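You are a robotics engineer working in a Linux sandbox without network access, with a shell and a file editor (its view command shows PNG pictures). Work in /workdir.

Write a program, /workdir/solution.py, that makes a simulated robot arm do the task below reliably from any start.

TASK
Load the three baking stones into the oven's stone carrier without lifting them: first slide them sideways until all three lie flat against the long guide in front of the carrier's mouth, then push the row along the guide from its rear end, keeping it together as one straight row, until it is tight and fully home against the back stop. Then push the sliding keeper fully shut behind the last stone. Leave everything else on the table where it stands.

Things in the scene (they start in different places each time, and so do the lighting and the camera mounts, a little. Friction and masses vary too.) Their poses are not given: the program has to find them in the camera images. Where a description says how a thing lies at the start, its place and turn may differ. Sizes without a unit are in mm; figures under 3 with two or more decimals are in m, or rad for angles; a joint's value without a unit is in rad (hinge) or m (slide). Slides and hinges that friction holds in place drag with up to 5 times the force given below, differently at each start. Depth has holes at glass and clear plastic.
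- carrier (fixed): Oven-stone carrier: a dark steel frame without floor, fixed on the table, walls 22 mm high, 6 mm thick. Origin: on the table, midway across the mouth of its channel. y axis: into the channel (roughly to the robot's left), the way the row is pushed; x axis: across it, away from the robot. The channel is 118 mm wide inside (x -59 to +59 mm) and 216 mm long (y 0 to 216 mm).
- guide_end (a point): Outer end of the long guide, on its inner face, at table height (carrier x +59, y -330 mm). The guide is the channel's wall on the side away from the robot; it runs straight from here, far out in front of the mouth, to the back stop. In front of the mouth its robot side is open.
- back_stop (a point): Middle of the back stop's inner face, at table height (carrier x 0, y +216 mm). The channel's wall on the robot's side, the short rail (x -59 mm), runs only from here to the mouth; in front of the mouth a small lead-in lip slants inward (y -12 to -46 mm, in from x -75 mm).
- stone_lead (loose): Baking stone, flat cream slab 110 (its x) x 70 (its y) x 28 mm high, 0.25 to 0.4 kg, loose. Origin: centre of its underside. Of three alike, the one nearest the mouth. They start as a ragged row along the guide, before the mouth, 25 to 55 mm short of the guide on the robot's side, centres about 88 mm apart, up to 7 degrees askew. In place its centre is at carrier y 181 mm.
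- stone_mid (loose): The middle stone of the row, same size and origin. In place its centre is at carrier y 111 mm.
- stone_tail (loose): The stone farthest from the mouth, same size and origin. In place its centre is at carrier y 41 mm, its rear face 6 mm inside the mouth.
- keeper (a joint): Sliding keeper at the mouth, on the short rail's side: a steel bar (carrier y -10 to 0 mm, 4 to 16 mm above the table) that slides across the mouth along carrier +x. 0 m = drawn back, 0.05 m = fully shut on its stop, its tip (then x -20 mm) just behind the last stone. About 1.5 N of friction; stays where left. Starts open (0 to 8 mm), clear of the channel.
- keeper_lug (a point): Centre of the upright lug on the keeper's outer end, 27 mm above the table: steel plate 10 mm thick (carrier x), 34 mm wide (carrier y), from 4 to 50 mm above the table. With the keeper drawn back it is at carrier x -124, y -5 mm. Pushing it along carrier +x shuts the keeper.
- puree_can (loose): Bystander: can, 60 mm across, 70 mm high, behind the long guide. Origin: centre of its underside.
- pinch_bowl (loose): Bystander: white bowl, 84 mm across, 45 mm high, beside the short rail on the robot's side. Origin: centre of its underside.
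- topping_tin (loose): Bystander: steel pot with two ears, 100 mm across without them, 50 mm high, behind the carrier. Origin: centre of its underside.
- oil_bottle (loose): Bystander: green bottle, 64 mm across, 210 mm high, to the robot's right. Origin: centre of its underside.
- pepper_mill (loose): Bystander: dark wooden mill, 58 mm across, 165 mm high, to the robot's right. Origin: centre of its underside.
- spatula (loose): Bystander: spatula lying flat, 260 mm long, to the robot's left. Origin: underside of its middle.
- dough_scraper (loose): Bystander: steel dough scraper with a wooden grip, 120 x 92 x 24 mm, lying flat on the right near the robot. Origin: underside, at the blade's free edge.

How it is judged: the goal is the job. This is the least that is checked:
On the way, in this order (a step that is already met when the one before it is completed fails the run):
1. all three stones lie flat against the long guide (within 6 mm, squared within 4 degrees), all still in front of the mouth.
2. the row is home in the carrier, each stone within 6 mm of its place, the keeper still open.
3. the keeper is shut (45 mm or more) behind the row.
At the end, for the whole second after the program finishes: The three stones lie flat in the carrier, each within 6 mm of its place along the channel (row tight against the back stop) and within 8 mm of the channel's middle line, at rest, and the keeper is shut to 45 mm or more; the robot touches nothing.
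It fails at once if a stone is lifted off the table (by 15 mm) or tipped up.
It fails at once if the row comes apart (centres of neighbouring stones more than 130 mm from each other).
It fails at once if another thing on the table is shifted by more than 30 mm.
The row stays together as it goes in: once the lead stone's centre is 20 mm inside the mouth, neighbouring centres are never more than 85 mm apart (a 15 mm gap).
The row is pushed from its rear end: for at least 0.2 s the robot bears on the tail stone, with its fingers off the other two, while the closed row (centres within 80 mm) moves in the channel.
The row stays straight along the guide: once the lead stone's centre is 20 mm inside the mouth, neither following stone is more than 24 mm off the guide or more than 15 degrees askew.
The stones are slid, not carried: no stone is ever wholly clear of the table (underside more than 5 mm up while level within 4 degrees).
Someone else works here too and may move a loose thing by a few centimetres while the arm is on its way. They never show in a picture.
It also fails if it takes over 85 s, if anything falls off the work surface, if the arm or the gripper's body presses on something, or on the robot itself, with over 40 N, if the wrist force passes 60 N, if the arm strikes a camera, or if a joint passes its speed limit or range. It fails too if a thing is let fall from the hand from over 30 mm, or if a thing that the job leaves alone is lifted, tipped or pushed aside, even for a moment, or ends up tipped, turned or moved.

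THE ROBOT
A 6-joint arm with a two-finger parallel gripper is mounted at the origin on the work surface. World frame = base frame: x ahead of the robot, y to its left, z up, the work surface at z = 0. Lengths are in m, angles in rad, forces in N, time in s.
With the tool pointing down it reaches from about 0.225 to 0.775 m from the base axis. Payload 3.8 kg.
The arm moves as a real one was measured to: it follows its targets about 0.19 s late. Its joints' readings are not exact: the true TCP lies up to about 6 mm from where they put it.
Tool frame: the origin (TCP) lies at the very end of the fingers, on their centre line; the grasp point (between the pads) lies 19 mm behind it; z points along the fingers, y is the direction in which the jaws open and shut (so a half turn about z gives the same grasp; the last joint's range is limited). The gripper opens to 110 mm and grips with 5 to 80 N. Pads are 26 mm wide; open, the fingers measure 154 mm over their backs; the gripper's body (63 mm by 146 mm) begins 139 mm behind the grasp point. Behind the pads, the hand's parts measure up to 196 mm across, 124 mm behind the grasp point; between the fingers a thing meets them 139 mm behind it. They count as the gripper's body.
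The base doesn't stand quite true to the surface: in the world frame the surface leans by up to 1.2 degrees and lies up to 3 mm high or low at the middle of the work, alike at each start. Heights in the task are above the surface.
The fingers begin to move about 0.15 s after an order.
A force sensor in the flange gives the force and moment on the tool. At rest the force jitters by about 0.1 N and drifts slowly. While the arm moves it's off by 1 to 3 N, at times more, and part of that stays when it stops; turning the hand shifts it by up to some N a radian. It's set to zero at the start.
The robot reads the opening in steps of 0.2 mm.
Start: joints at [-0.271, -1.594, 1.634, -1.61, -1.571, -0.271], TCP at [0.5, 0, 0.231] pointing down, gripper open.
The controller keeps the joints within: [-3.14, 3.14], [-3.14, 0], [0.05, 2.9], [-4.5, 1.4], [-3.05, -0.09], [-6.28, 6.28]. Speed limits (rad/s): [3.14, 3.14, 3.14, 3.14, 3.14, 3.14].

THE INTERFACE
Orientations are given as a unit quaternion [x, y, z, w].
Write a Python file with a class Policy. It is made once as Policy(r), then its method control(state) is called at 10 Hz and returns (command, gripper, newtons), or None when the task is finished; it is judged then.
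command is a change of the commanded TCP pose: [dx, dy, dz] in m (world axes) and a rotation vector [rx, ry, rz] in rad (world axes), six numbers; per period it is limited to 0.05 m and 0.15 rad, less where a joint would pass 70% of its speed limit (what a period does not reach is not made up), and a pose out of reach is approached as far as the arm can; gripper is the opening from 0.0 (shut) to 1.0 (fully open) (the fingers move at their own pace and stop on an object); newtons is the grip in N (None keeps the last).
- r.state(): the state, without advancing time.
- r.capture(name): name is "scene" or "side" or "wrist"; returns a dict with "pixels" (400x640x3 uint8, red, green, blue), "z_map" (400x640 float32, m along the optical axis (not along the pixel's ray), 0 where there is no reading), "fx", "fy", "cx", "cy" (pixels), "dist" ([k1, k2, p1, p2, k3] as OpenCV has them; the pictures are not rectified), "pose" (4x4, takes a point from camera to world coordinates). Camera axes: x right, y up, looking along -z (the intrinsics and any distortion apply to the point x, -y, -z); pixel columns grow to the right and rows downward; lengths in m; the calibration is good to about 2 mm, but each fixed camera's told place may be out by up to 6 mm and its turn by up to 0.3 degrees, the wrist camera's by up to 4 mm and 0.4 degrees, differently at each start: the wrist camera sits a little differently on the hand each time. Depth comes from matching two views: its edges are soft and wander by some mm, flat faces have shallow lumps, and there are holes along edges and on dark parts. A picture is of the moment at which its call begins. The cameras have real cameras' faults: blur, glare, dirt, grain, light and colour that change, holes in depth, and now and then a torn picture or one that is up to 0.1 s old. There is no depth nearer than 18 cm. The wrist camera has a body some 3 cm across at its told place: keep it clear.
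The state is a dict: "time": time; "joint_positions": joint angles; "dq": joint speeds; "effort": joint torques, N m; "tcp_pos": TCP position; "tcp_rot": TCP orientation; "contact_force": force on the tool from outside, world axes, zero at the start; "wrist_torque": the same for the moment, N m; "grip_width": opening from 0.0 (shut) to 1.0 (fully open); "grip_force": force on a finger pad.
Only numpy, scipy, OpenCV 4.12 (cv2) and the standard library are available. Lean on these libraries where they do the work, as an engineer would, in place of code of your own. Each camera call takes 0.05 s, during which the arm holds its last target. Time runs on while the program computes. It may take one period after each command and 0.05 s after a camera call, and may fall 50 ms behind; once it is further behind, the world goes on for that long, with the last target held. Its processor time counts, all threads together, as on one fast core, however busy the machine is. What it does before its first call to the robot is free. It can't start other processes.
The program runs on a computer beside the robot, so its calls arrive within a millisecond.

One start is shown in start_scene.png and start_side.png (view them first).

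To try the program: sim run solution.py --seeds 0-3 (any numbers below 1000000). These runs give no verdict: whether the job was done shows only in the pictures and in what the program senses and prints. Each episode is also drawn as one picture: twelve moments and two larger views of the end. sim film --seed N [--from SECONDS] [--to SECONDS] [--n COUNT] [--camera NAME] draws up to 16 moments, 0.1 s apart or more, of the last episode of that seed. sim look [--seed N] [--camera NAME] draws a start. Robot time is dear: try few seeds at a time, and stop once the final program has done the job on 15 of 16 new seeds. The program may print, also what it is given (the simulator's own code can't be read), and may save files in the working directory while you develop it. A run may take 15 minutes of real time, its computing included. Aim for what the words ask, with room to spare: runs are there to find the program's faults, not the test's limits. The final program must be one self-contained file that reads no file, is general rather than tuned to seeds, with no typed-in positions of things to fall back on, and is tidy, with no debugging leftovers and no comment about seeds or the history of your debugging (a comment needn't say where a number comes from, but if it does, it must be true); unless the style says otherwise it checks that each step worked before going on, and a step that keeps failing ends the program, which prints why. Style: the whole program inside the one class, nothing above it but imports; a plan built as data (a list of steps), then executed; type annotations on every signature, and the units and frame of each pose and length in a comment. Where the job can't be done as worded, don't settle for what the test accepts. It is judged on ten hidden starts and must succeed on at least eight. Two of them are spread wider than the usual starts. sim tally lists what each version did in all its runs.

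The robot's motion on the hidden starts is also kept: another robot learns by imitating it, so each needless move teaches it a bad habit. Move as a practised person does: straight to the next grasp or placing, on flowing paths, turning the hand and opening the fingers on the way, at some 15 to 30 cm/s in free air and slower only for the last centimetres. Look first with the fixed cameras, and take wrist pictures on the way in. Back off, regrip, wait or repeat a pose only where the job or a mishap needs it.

View /workdir/start_scene.png

View /workdir/start_side.png

```bash
cd /workdir; ls -la; sim --help; sim run --help; sim look --help; sim film --help; nproc; python3 -V
```

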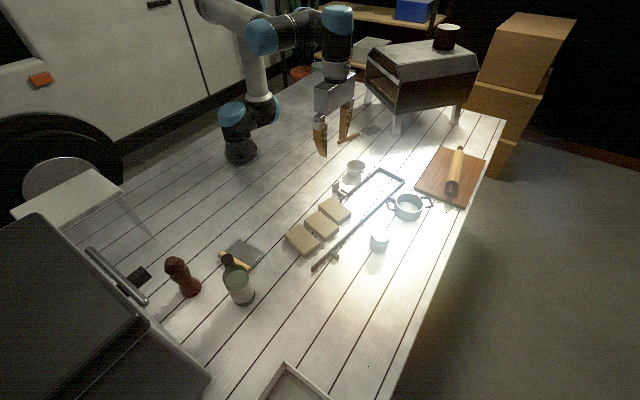

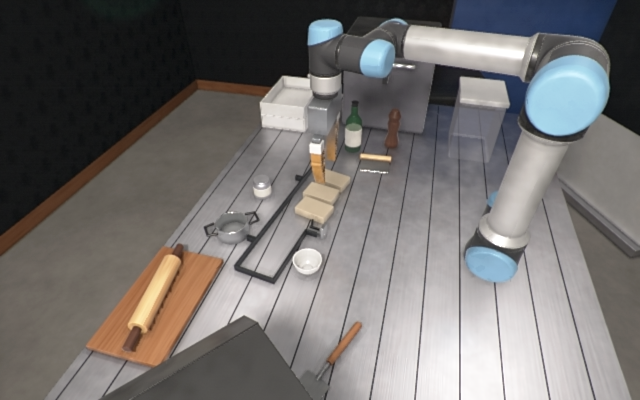

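```text
total 776
drwxr-xr-x  3 agent agent   4096 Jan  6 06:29 .
drwxr-xr-x 23 root  root    4096 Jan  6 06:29 ..
drwxr-xr-x  2 agent agent   4096 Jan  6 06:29 pics
-rw-r--r--  1 agent agent 482635 Jan  1  1970 start_scene.png
-rw-r--r--  1 agent agent 296067 Jan  1  1970 start_side.png
usage: sim [-h] {run,look,film,tally} ...

positional arguments:
  {run,look,film,tally}

options:
  -h, --help            show this help message and exit
usage: sim run [-h] [--seeds SEEDS] [--film] program

positional arguments:
  program

options:
  -h, --help     show this help message and exit
  --seeds SEEDS
  --film
usage: sim look [-h] [--seed SEED] [--camera CAMERA]

options:
  -h, --help       show this help message and exit
  --seed SEED
  --camera CAMERA
usage: sim film [-h] [--seed SEED] [--from START] [--to STOP] [--n N]
                [--camera CAMERA]

options:
  -h, --help       show this help message and exit
  --seed SEED
  --from START
  --to STOP
  --n N
  --camera CAMERA
4
Python 3.13.15
```

```bash
cd /workdir; mkdir -p d; cat > cap.py <<'E'
import numpy as np, pickle, time, os
from scipy.spatial.transform import Rotation as R
class Policy:
    def __init__(s,r):
        s.r=r; s.k=0; s.d={}
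    def control(s,st):
        if s.k==0:
            for n in ('scene','side','wrist'): s.d[n]=s.r.capture(n)
            s.d['st']=st
            print(st); print({n:{k:v for k,v in s.d[n].items() if k not in('pixels','z_map')} for n in ('scene','side','wrist')})
        s.k+=1
        if s.k<6: return [0,0,0.02,0,0,0],0.0,20
        if s.k<14: 
            print(st['time'],st['tcp_pos'],st['grip_width']);return [0]*6,0.0,20
        s.d['wrist2']=s.r.capture('wrist'); s.d['st2']=st
        pickle.dump(s.d,open('d/c%d.pkl'%len(os.listdir('d')),'wb'))
E
sim run cap.py --seeds 0-3; ls d pics; python3 -c "import cv2,scipy,matplotlib"
```

```text
seed 0: ran (2.8 s)
  peaks (forces smoothed over 0.04 s; joint_speed as a share of its limit): {'wrist_N': 1.51, 'joint_speed': 0.18}
  printed:
    {'time': 0.0, 'joint_positions': array([-0.271308, -1.594308,  1.633824, -1.610292, -1.5708  , -0.271332]), 'dq': array([ 1.02374050e-03, -5.90657888e-04, -2.16765226e-03, -7.21779439e-04,
           -1.80215389e-03, -8.91666216e-05]), 'effort': array([-1.76025688e-02, -2.32174908e+01, -2.45726723e+01, -2.84490111e+00,
            3.35245967e-03,  8.54028654e-03]), 'tcp_pos': array([4.99986223e-01, 6.77599146e-06, 2.31094262e-01]), 'tcp_rot': array([-1.20000187e-05,  1.00000000e+00,  9.54408979e-07, -1.02838154e-05]), 'contact_force': array([0., 0., 0.]), 'wrist_torque': array([-3.03537853e-05, -4.27087456e-04,  2.58349644e-04]), 'grip_force': 0.0, 'grip_width': 1.0004524886877828}
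    {'scene': {'fx': 276.77777777777777, 'fy': 276.77777777777777, 'cx': 319.5, 'cy': 199.5, 'dist': array([0.0016, 0.    , 0.    , 0.    , 0.    ]), 'pose': array([[ 0.82251004, -0.39893833,  0.40537074,  0.91939433],
           [ 0.568744  ,  0.58035485, -0.58285376, -0.68899663],
           [-0.00273618,  0.70995525,  0.70424148,  0.77175968],
           [ 0.        ,  0.        ,  0.        ,  1.        ]])}, 'side': {'fx': 392.82, 'fy': 392.22, 'cx': 321.86, 'cy': 203.25, 'dist': array([-0.05363,  0.0599 ,  0.00045,  0.00134, -0.0205 ]), 'pose': array([[-0.97085802,  0.15976589, -0.1786325 ,  0.28249126],
           [-0.2396251 , -0.63528647,  0.73416001,  0.85567293],
           [ 0.00381091,  0.75556996,  0.65505688,  0.88602878],
           [ 0.        ,  0.        ,  0.        ,  1.        ]])}, 'wrist': {'fx': 391.36, 'fy': 390.91, 'cx': 322.73, 'cy': 199.64, 'dist': array([-5.458e-02,  6.029e-02,  8.000e-05,  9.400e-04, -1.958e-02]), 'pose': array([[ 3.81622502e-04,  9.75750550e-01,  2.18885170e-01,
             5.72776321e-01],
           [-9.99999762e-01,  4.98139040e-04, -4.77131602e-04,
            -5.32907903e-03],
           [-5.74596672e-04, -2.18884936e-01,  9.75750508e-01,
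             4.51400803e-01],
           [ 0.00000000e+00,  0.00000000e+00,  0.00000000e+00,
             1.00000000e+00]])}}
    0.65 [ 5.00567034e-01 -1.42771640e-04  2.95942327e-01] 0.02687782805429864
    0.75 [ 5.00700826e-01 -1.93760779e-04  3.14715284e-01] 0.004479638009049773
    0.85 [ 5.00500970e-01 -1.33913779e-04  3.25087257e-01] 0.004479638009049773
    0.95 [ 5.00216816e-01 -5.13644174e-05  3.28962509e-01] 0.004479638009049773
    1.05 [ 5.00083347e-01 -8.23838654e-06  3.30356230e-01] 0.004479638009049773
    1.15 [5.00022610e-01 2.65477660e-06 3.30834789e-01] 0.004479638009049773
    1.25 [5.00009518e-01 2.50495519e-05 3.31011643e-01] 0.004479638009049773
    1.35 [5.00008283e-01 6.63988911e-06 3.31074810e-01] 0.004479638009049773
seed 1: ran (2.8 s)
  peaks (forces smoothed over 0.04 s; joint_speed as a share of its limit): {'wrist_N': 1.51, 'joint_speed': 0.18}
  printed:
    {'time': 0.0, 'joint_positions': array([-0.271296, -1.594296,  1.6338  , -1.610316, -1.5708  , -0.271296]), 'dq': array([-3.81089303e-04,  3.99649146e-04, -1.86802628e-03,  3.91632668e-05,
            2.10704893e-03,  1.68340597e-03]), 'effort': array([-1.29778977e-02, -2.32454562e+01, -2.45621172e+01, -2.84173400e+00,
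            2.69187543e-02,  1.98694659e-02]), 'tcp_pos': array([5.00003152e-01, 8.06708974e-06, 2.31102682e-01]), 'tcp_rot': array([ 1.43924972e-11,  1.00000000e+00, -3.86948250e-06,  7.05780091e-06]), 'contact_force': array([0., 0., 0.]), 'wrist_torque': array([0.00495019, 0.00329993, 0.00186528]), 'grip_force': 0.0, 'grip_width': 1.0004524886877828}
    {'scene': {'fx': 276.77777777777777, 'fy': 276.77777777777777, 'cx': 319.5, 'cy': 199.5, 'dist': array([0.0016, 0.    , 0.    , 0.    , 0.    ]), 'pose': array([[ 0.84712685, -0.37650544,  0.374993  ,  0.90354859],
           [ 0.53103801,  0.62552233, -0.57159466, -0.66824798],
           [-0.019358  ,  0.68334872,  0.72983546,  0.77228461],
           [ 0.        ,  0.        ,  0.        ,  1.        ]])}, 'side': {'fx': 392.82, 'fy': 392.22, 'cx': 321.86, 'cy': 203.25, 'dist': array([-0.05363,  0.0599 ,  0.00045,  0.00134, -0.0205 ]), 'pose': array([[-0.9777233 ,  0.14084836, -0.15562419,  0.29893944],
           [-0.20982653, -0.63652174,  0.7421677 ,  0.85310257],
           [ 0.00547492,  0.75828874,  0.65189586,  0.88173777],
           [ 0.        ,  0.        ,  0.        ,  1.        ]])}, 'wrist': {'fx': 391.36, 'fy': 390.91, 'cx': 322.73, 'cy': 199.64, 'dist': array([-5.458e-02,  6.029e-02,  8.000e-05,  9.400e-04, -1.958e-02]), 'pose': array([[ 3.81622502e-04,  9.75750550e-01,  2.18885170e-01,
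             5.72776814e-01],
           [-9.99999762e-01,  4.98139040e-04, -4.77131602e-04,
            -5.32498982e-03],
           [-5.74596672e-04, -2.18884936e-01,  9.75750508e-01,
             4.51398381e-01],
           [ 0.00000000e+00,  0.00000000e+00,  0.00000000e+00,
             1.00000000e+00]])}}
    0.65 [ 5.00554797e-01 -1.45375310e-04  2.95935182e-01] 0.02687782805429864
    0.75 [ 5.00691675e-01 -1.85941506e-04  3.14740761e-01] 0.004479638009049773
    0.85 [ 5.00493534e-01 -1.66869117e-04  3.25081444e-01] 0.004479638009049773
    0.95 [ 5.00217931e-01 -4.74235772e-05  3.28965925e-01] 0.004479638009049773
    1.05 [ 5.00079661e-01 -4.71213781e-06  3.30360810e-01] 0.004479638009049773
    1.15 [ 5.00034317e-01 -1.08531617e-05  3.30837204e-01] 0.004479638009049773
    1.25 [ 5.00027045e-01 -6.32846011e-06  3.31021051e-01] 0.004479638009049773
    1.35 [ 5.00004266e-01 -2.49411774e-06  3.31085184e-01] 0.004479638009049773
seed 2: ran (2.8 s)
  peaks (forces smoothed over 0.04 s; joint_speed as a share of its limit): {'wrist_N': 1.51, 'joint_speed': 0.18}
  printed:
    {'time': 0.0, 'joint_positions': array([-0.271272, -1.594296,  1.633812, -1.610292, -1.570812, -0.271284]), 'dq': array([-0.00063442, -0.00086872,  0.00115861,  0.00085668,  0.00112269,
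           -0.00158294]), 'effort': array([-1.75259563e-02, -2.32642548e+01, -2.45735057e+01, -2.84532626e+00,
            5.28756860e-03, -1.53522322e-02]), 'tcp_pos': array([4.99990037e-01, 1.94634643e-05, 2.31094382e-01]), 'tcp_rot': array([-6.00007965e-06,  1.00000000e+00, -4.82659830e-06, -1.18916330e-05]), 'contact_force': array([0., 0., 0.]), 'wrist_torque': array([-7.59909786e-05,  7.19153944e-04,  5.42309280e-04]), 'grip_force': 0.0, 'grip_width': 1.0004524886877828}
    {'scene': {'fx': 276.77777777777777, 'fy': 276.77777777777777, 'cx': 319.5, 'cy': 199.5, 'dist': array([0.0016, 0.    , 0.    , 0.    , 0.    ]), 'pose': array([[ 0.84127881, -0.38408659,  0.38043062,  0.89187721],
           [ 0.54058237,  0.59177258, -0.59797652, -0.66276521],
           [ 0.00454635,  0.70871906,  0.70547617,  0.76644842],
           [ 0.        ,  0.        ,  0.        ,  1.        ]])}, 'side': {'fx': 392.82, 'fy': 392.22, 'cx': 321.86, 'cy': 203.25, 'dist': array([-0.05363,  0.0599 ,  0.00045,  0.00134, -0.0205 ]), 'pose': array([[-0.9675908 ,  0.17815276, -0.17896827,  0.28399649],
           [-0.25175777, -0.62541142,  0.73856521,  0.86402263],
           [ 0.01964863,  0.75968556,  0.64999368,  0.88995288],
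           [ 0.        ,  0.        ,  0.        ,  1.        ]])}, 'wrist': {'fx': 391.36, 'fy': 390.91, 'cx': 322.73, 'cy': 199.64, 'dist': array([-5.458e-02,  6.029e-02,  8.000e-05,  9.400e-04, -1.958e-02]), 'pose': array([[ 3.81622502e-04,  9.75750550e-01,  2.18885170e-01,
             5.72778211e-01],
           [-9.99999762e-01,  4.98139040e-04, -4.77131602e-04,
            -5.31783080e-03],
           [-5.74596672e-04, -2.18884936e-01,  9.75750508e-01,
             4.51394478e-01],
           [ 0.00000000e+00,  0.00000000e+00,  0.00000000e+00,
             1.00000000e+00]])}}
    0.65 [ 5.00556197e-01 -1.41513496e-04  2.95952623e-01] 0.02687782805429864
    0.75 [ 5.00697939e-01 -1.86948704e-04  3.14743121e-01] 0.004479638009049773
    0.85 [ 5.00493665e-01 -1.40383784e-04  3.25074452e-01] 0.004479638009049773
    0.95 [ 5.00220886e-01 -5.24966258e-05  3.28979896e-01] 0.004479638009049773
    1.05 [ 5.00086325e-01 -1.50678927e-05  3.30362026e-01] 0.004479638009049773
    1.15 [ 5.00025518e-01 -8.40548456e-06  3.30852159e-01] 0.004479638009049773
    1.25 [5.00014309e-01 1.34658313e-05 3.31007062e-01] 0.004479638009049773
    1.35 [5.00001367e-01 2.56362481e-06 3.31067816e-01] 0.004479638009049773
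seed 3: ran (2.8 s)
  peaks (forces smoothed over 0.04 s; joint_speed as a share of its limit): {'wrist_N': 1.51, 'joint_speed': 0.18}
  printed:
    {'time': 0.0, 'joint_positions': array([-0.271296, -1.594296,  1.6338  , -1.610304, -1.570776, -0.271296]), 'dq': array([-9.68981501e-04,  1.05655637e-03,  8.90659476e-05,  1.26107297e-03,
           -5.09576438e-04, -1.10587112e-03]), 'effort': array([-3.53753048e-02, -2.32958384e+01, -2.45783103e+01, -2.82140032e+00,
            1.53511901e-02, -3.04852687e-03]), 'tcp_pos': array([5.00001401e-01, 1.70562286e-05, 2.31101482e-01]), 'tcp_rot': array([-1.86663482e-11,  1.00000000e+00,  9.29949189e-06,  4.49301760e-06]), 'contact_force': array([0., 0., 0.]), 'wrist_torque': array([-0.00389701,  0.00061038,  0.00297079]), 'grip_force': 0.0, 'grip_width': 1.0004524886877828}
    {'scene': {'fx': 276.77777777777777, 'fy': 276.77777777777777, 'cx': 319.5, 'cy': 199.5, 'dist': array([0.0016, 0.    , 0.    , 0.    , 0.    ]), 'pose': array([[ 0.83026185, -0.39059492,  0.397619  ,  0.90888885],
           [ 0.55730455,  0.59298099, -0.5811929 , -0.66297455],
           [-0.00876951,  0.70413717,  0.71000981,  0.7670094 ],
           [ 0.        ,  0.        ,  0.        ,  1.        ]])}, 'side': {'fx': 392.82, 'fy': 392.22, 'cx': 321.86, 'cy': 203.25, 'dist': array([-0.05363,  0.0599 ,  0.00045,  0.00134, -0.0205 ]), 'pose': array([[-0.97368591,  0.16269692, -0.15957904,  0.29985682],
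           [-0.22727713, -0.64175221,  0.73246106,  0.86617155],
           [ 0.01675896,  0.74945568,  0.66184237,  0.8786888 ],
           [ 0.        ,  0.        ,  0.        ,  1.        ]])}, 'wrist': {'fx': 391.36, 'fy': 390.91, 'cx': 322.73, 'cy': 199.64, 'dist': array([-5.458e-02,  6.029e-02,  8.000e-05,  9.400e-04, -1.958e-02]), 'pose': array([[ 3.81622502e-04,  9.75750550e-01,  2.18885170e-01,
             5.72778066e-01],
           [-9.99999762e-01,  4.98139040e-04, -4.77131602e-04,
            -5.32570782e-03],
           [-5.74596672e-04, -2.18884936e-01,  9.75750508e-01,
             4.51399513e-01],
           [ 0.00000000e+00,  0.00000000e+00,  0.00000000e+00,
             1.00000000e+00]])}}
    0.65 [ 5.00555541e-01 -1.43825967e-04  2.95946836e-01] 0.02687782805429864
    0.75 [ 5.00688204e-01 -1.92742783e-04  3.14723300e-01] 0.004479638009049773
    0.85 [ 5.00498642e-01 -1.21253184e-04  3.25064056e-01] 0.004479638009049773
    0.95 [ 5.00220886e-01 -5.24966258e-05  3.28979896e-01] 0.004479638009049773
    1.05 [ 5.00081466e-01 -1.54663258e-05  3.30353843e-01] 0.004479638009049773
    1.15 [ 5.00028496e-01 -3.23349220e-06  3.30854546e-01] 0.004479638009049773
    1.25 [5.00014179e-01 3.25069464e-06 3.31005875e-01] 0.004479638009049773
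    1.35 [ 5.00002342e-01 -9.70774605e-06  3.31063222e-01] 0.004479638009049773
seed 0 drawn, picture: /workdir/pics/film_4_0.png
seed 1 drawn, picture: /workdir/pics/film_4_1.png
seed 2 drawn, picture: /workdir/pics/film_4_2.png
seed 3 drawn, picture: /workdir/pics/film_4_3.png
4 run
d:
c0.pkl
c1.pkl
c2.pkl
c3.pkl

pics:
film_4_0.png
film_4_1.png
film_4_2.png
film_4_3.png
Traceback (most recent call last):
  File "<string>", line 1, in <module>
    import cv2,scipy,matplotlib
ModuleNotFoundError: No module named 'matplotlib'
```

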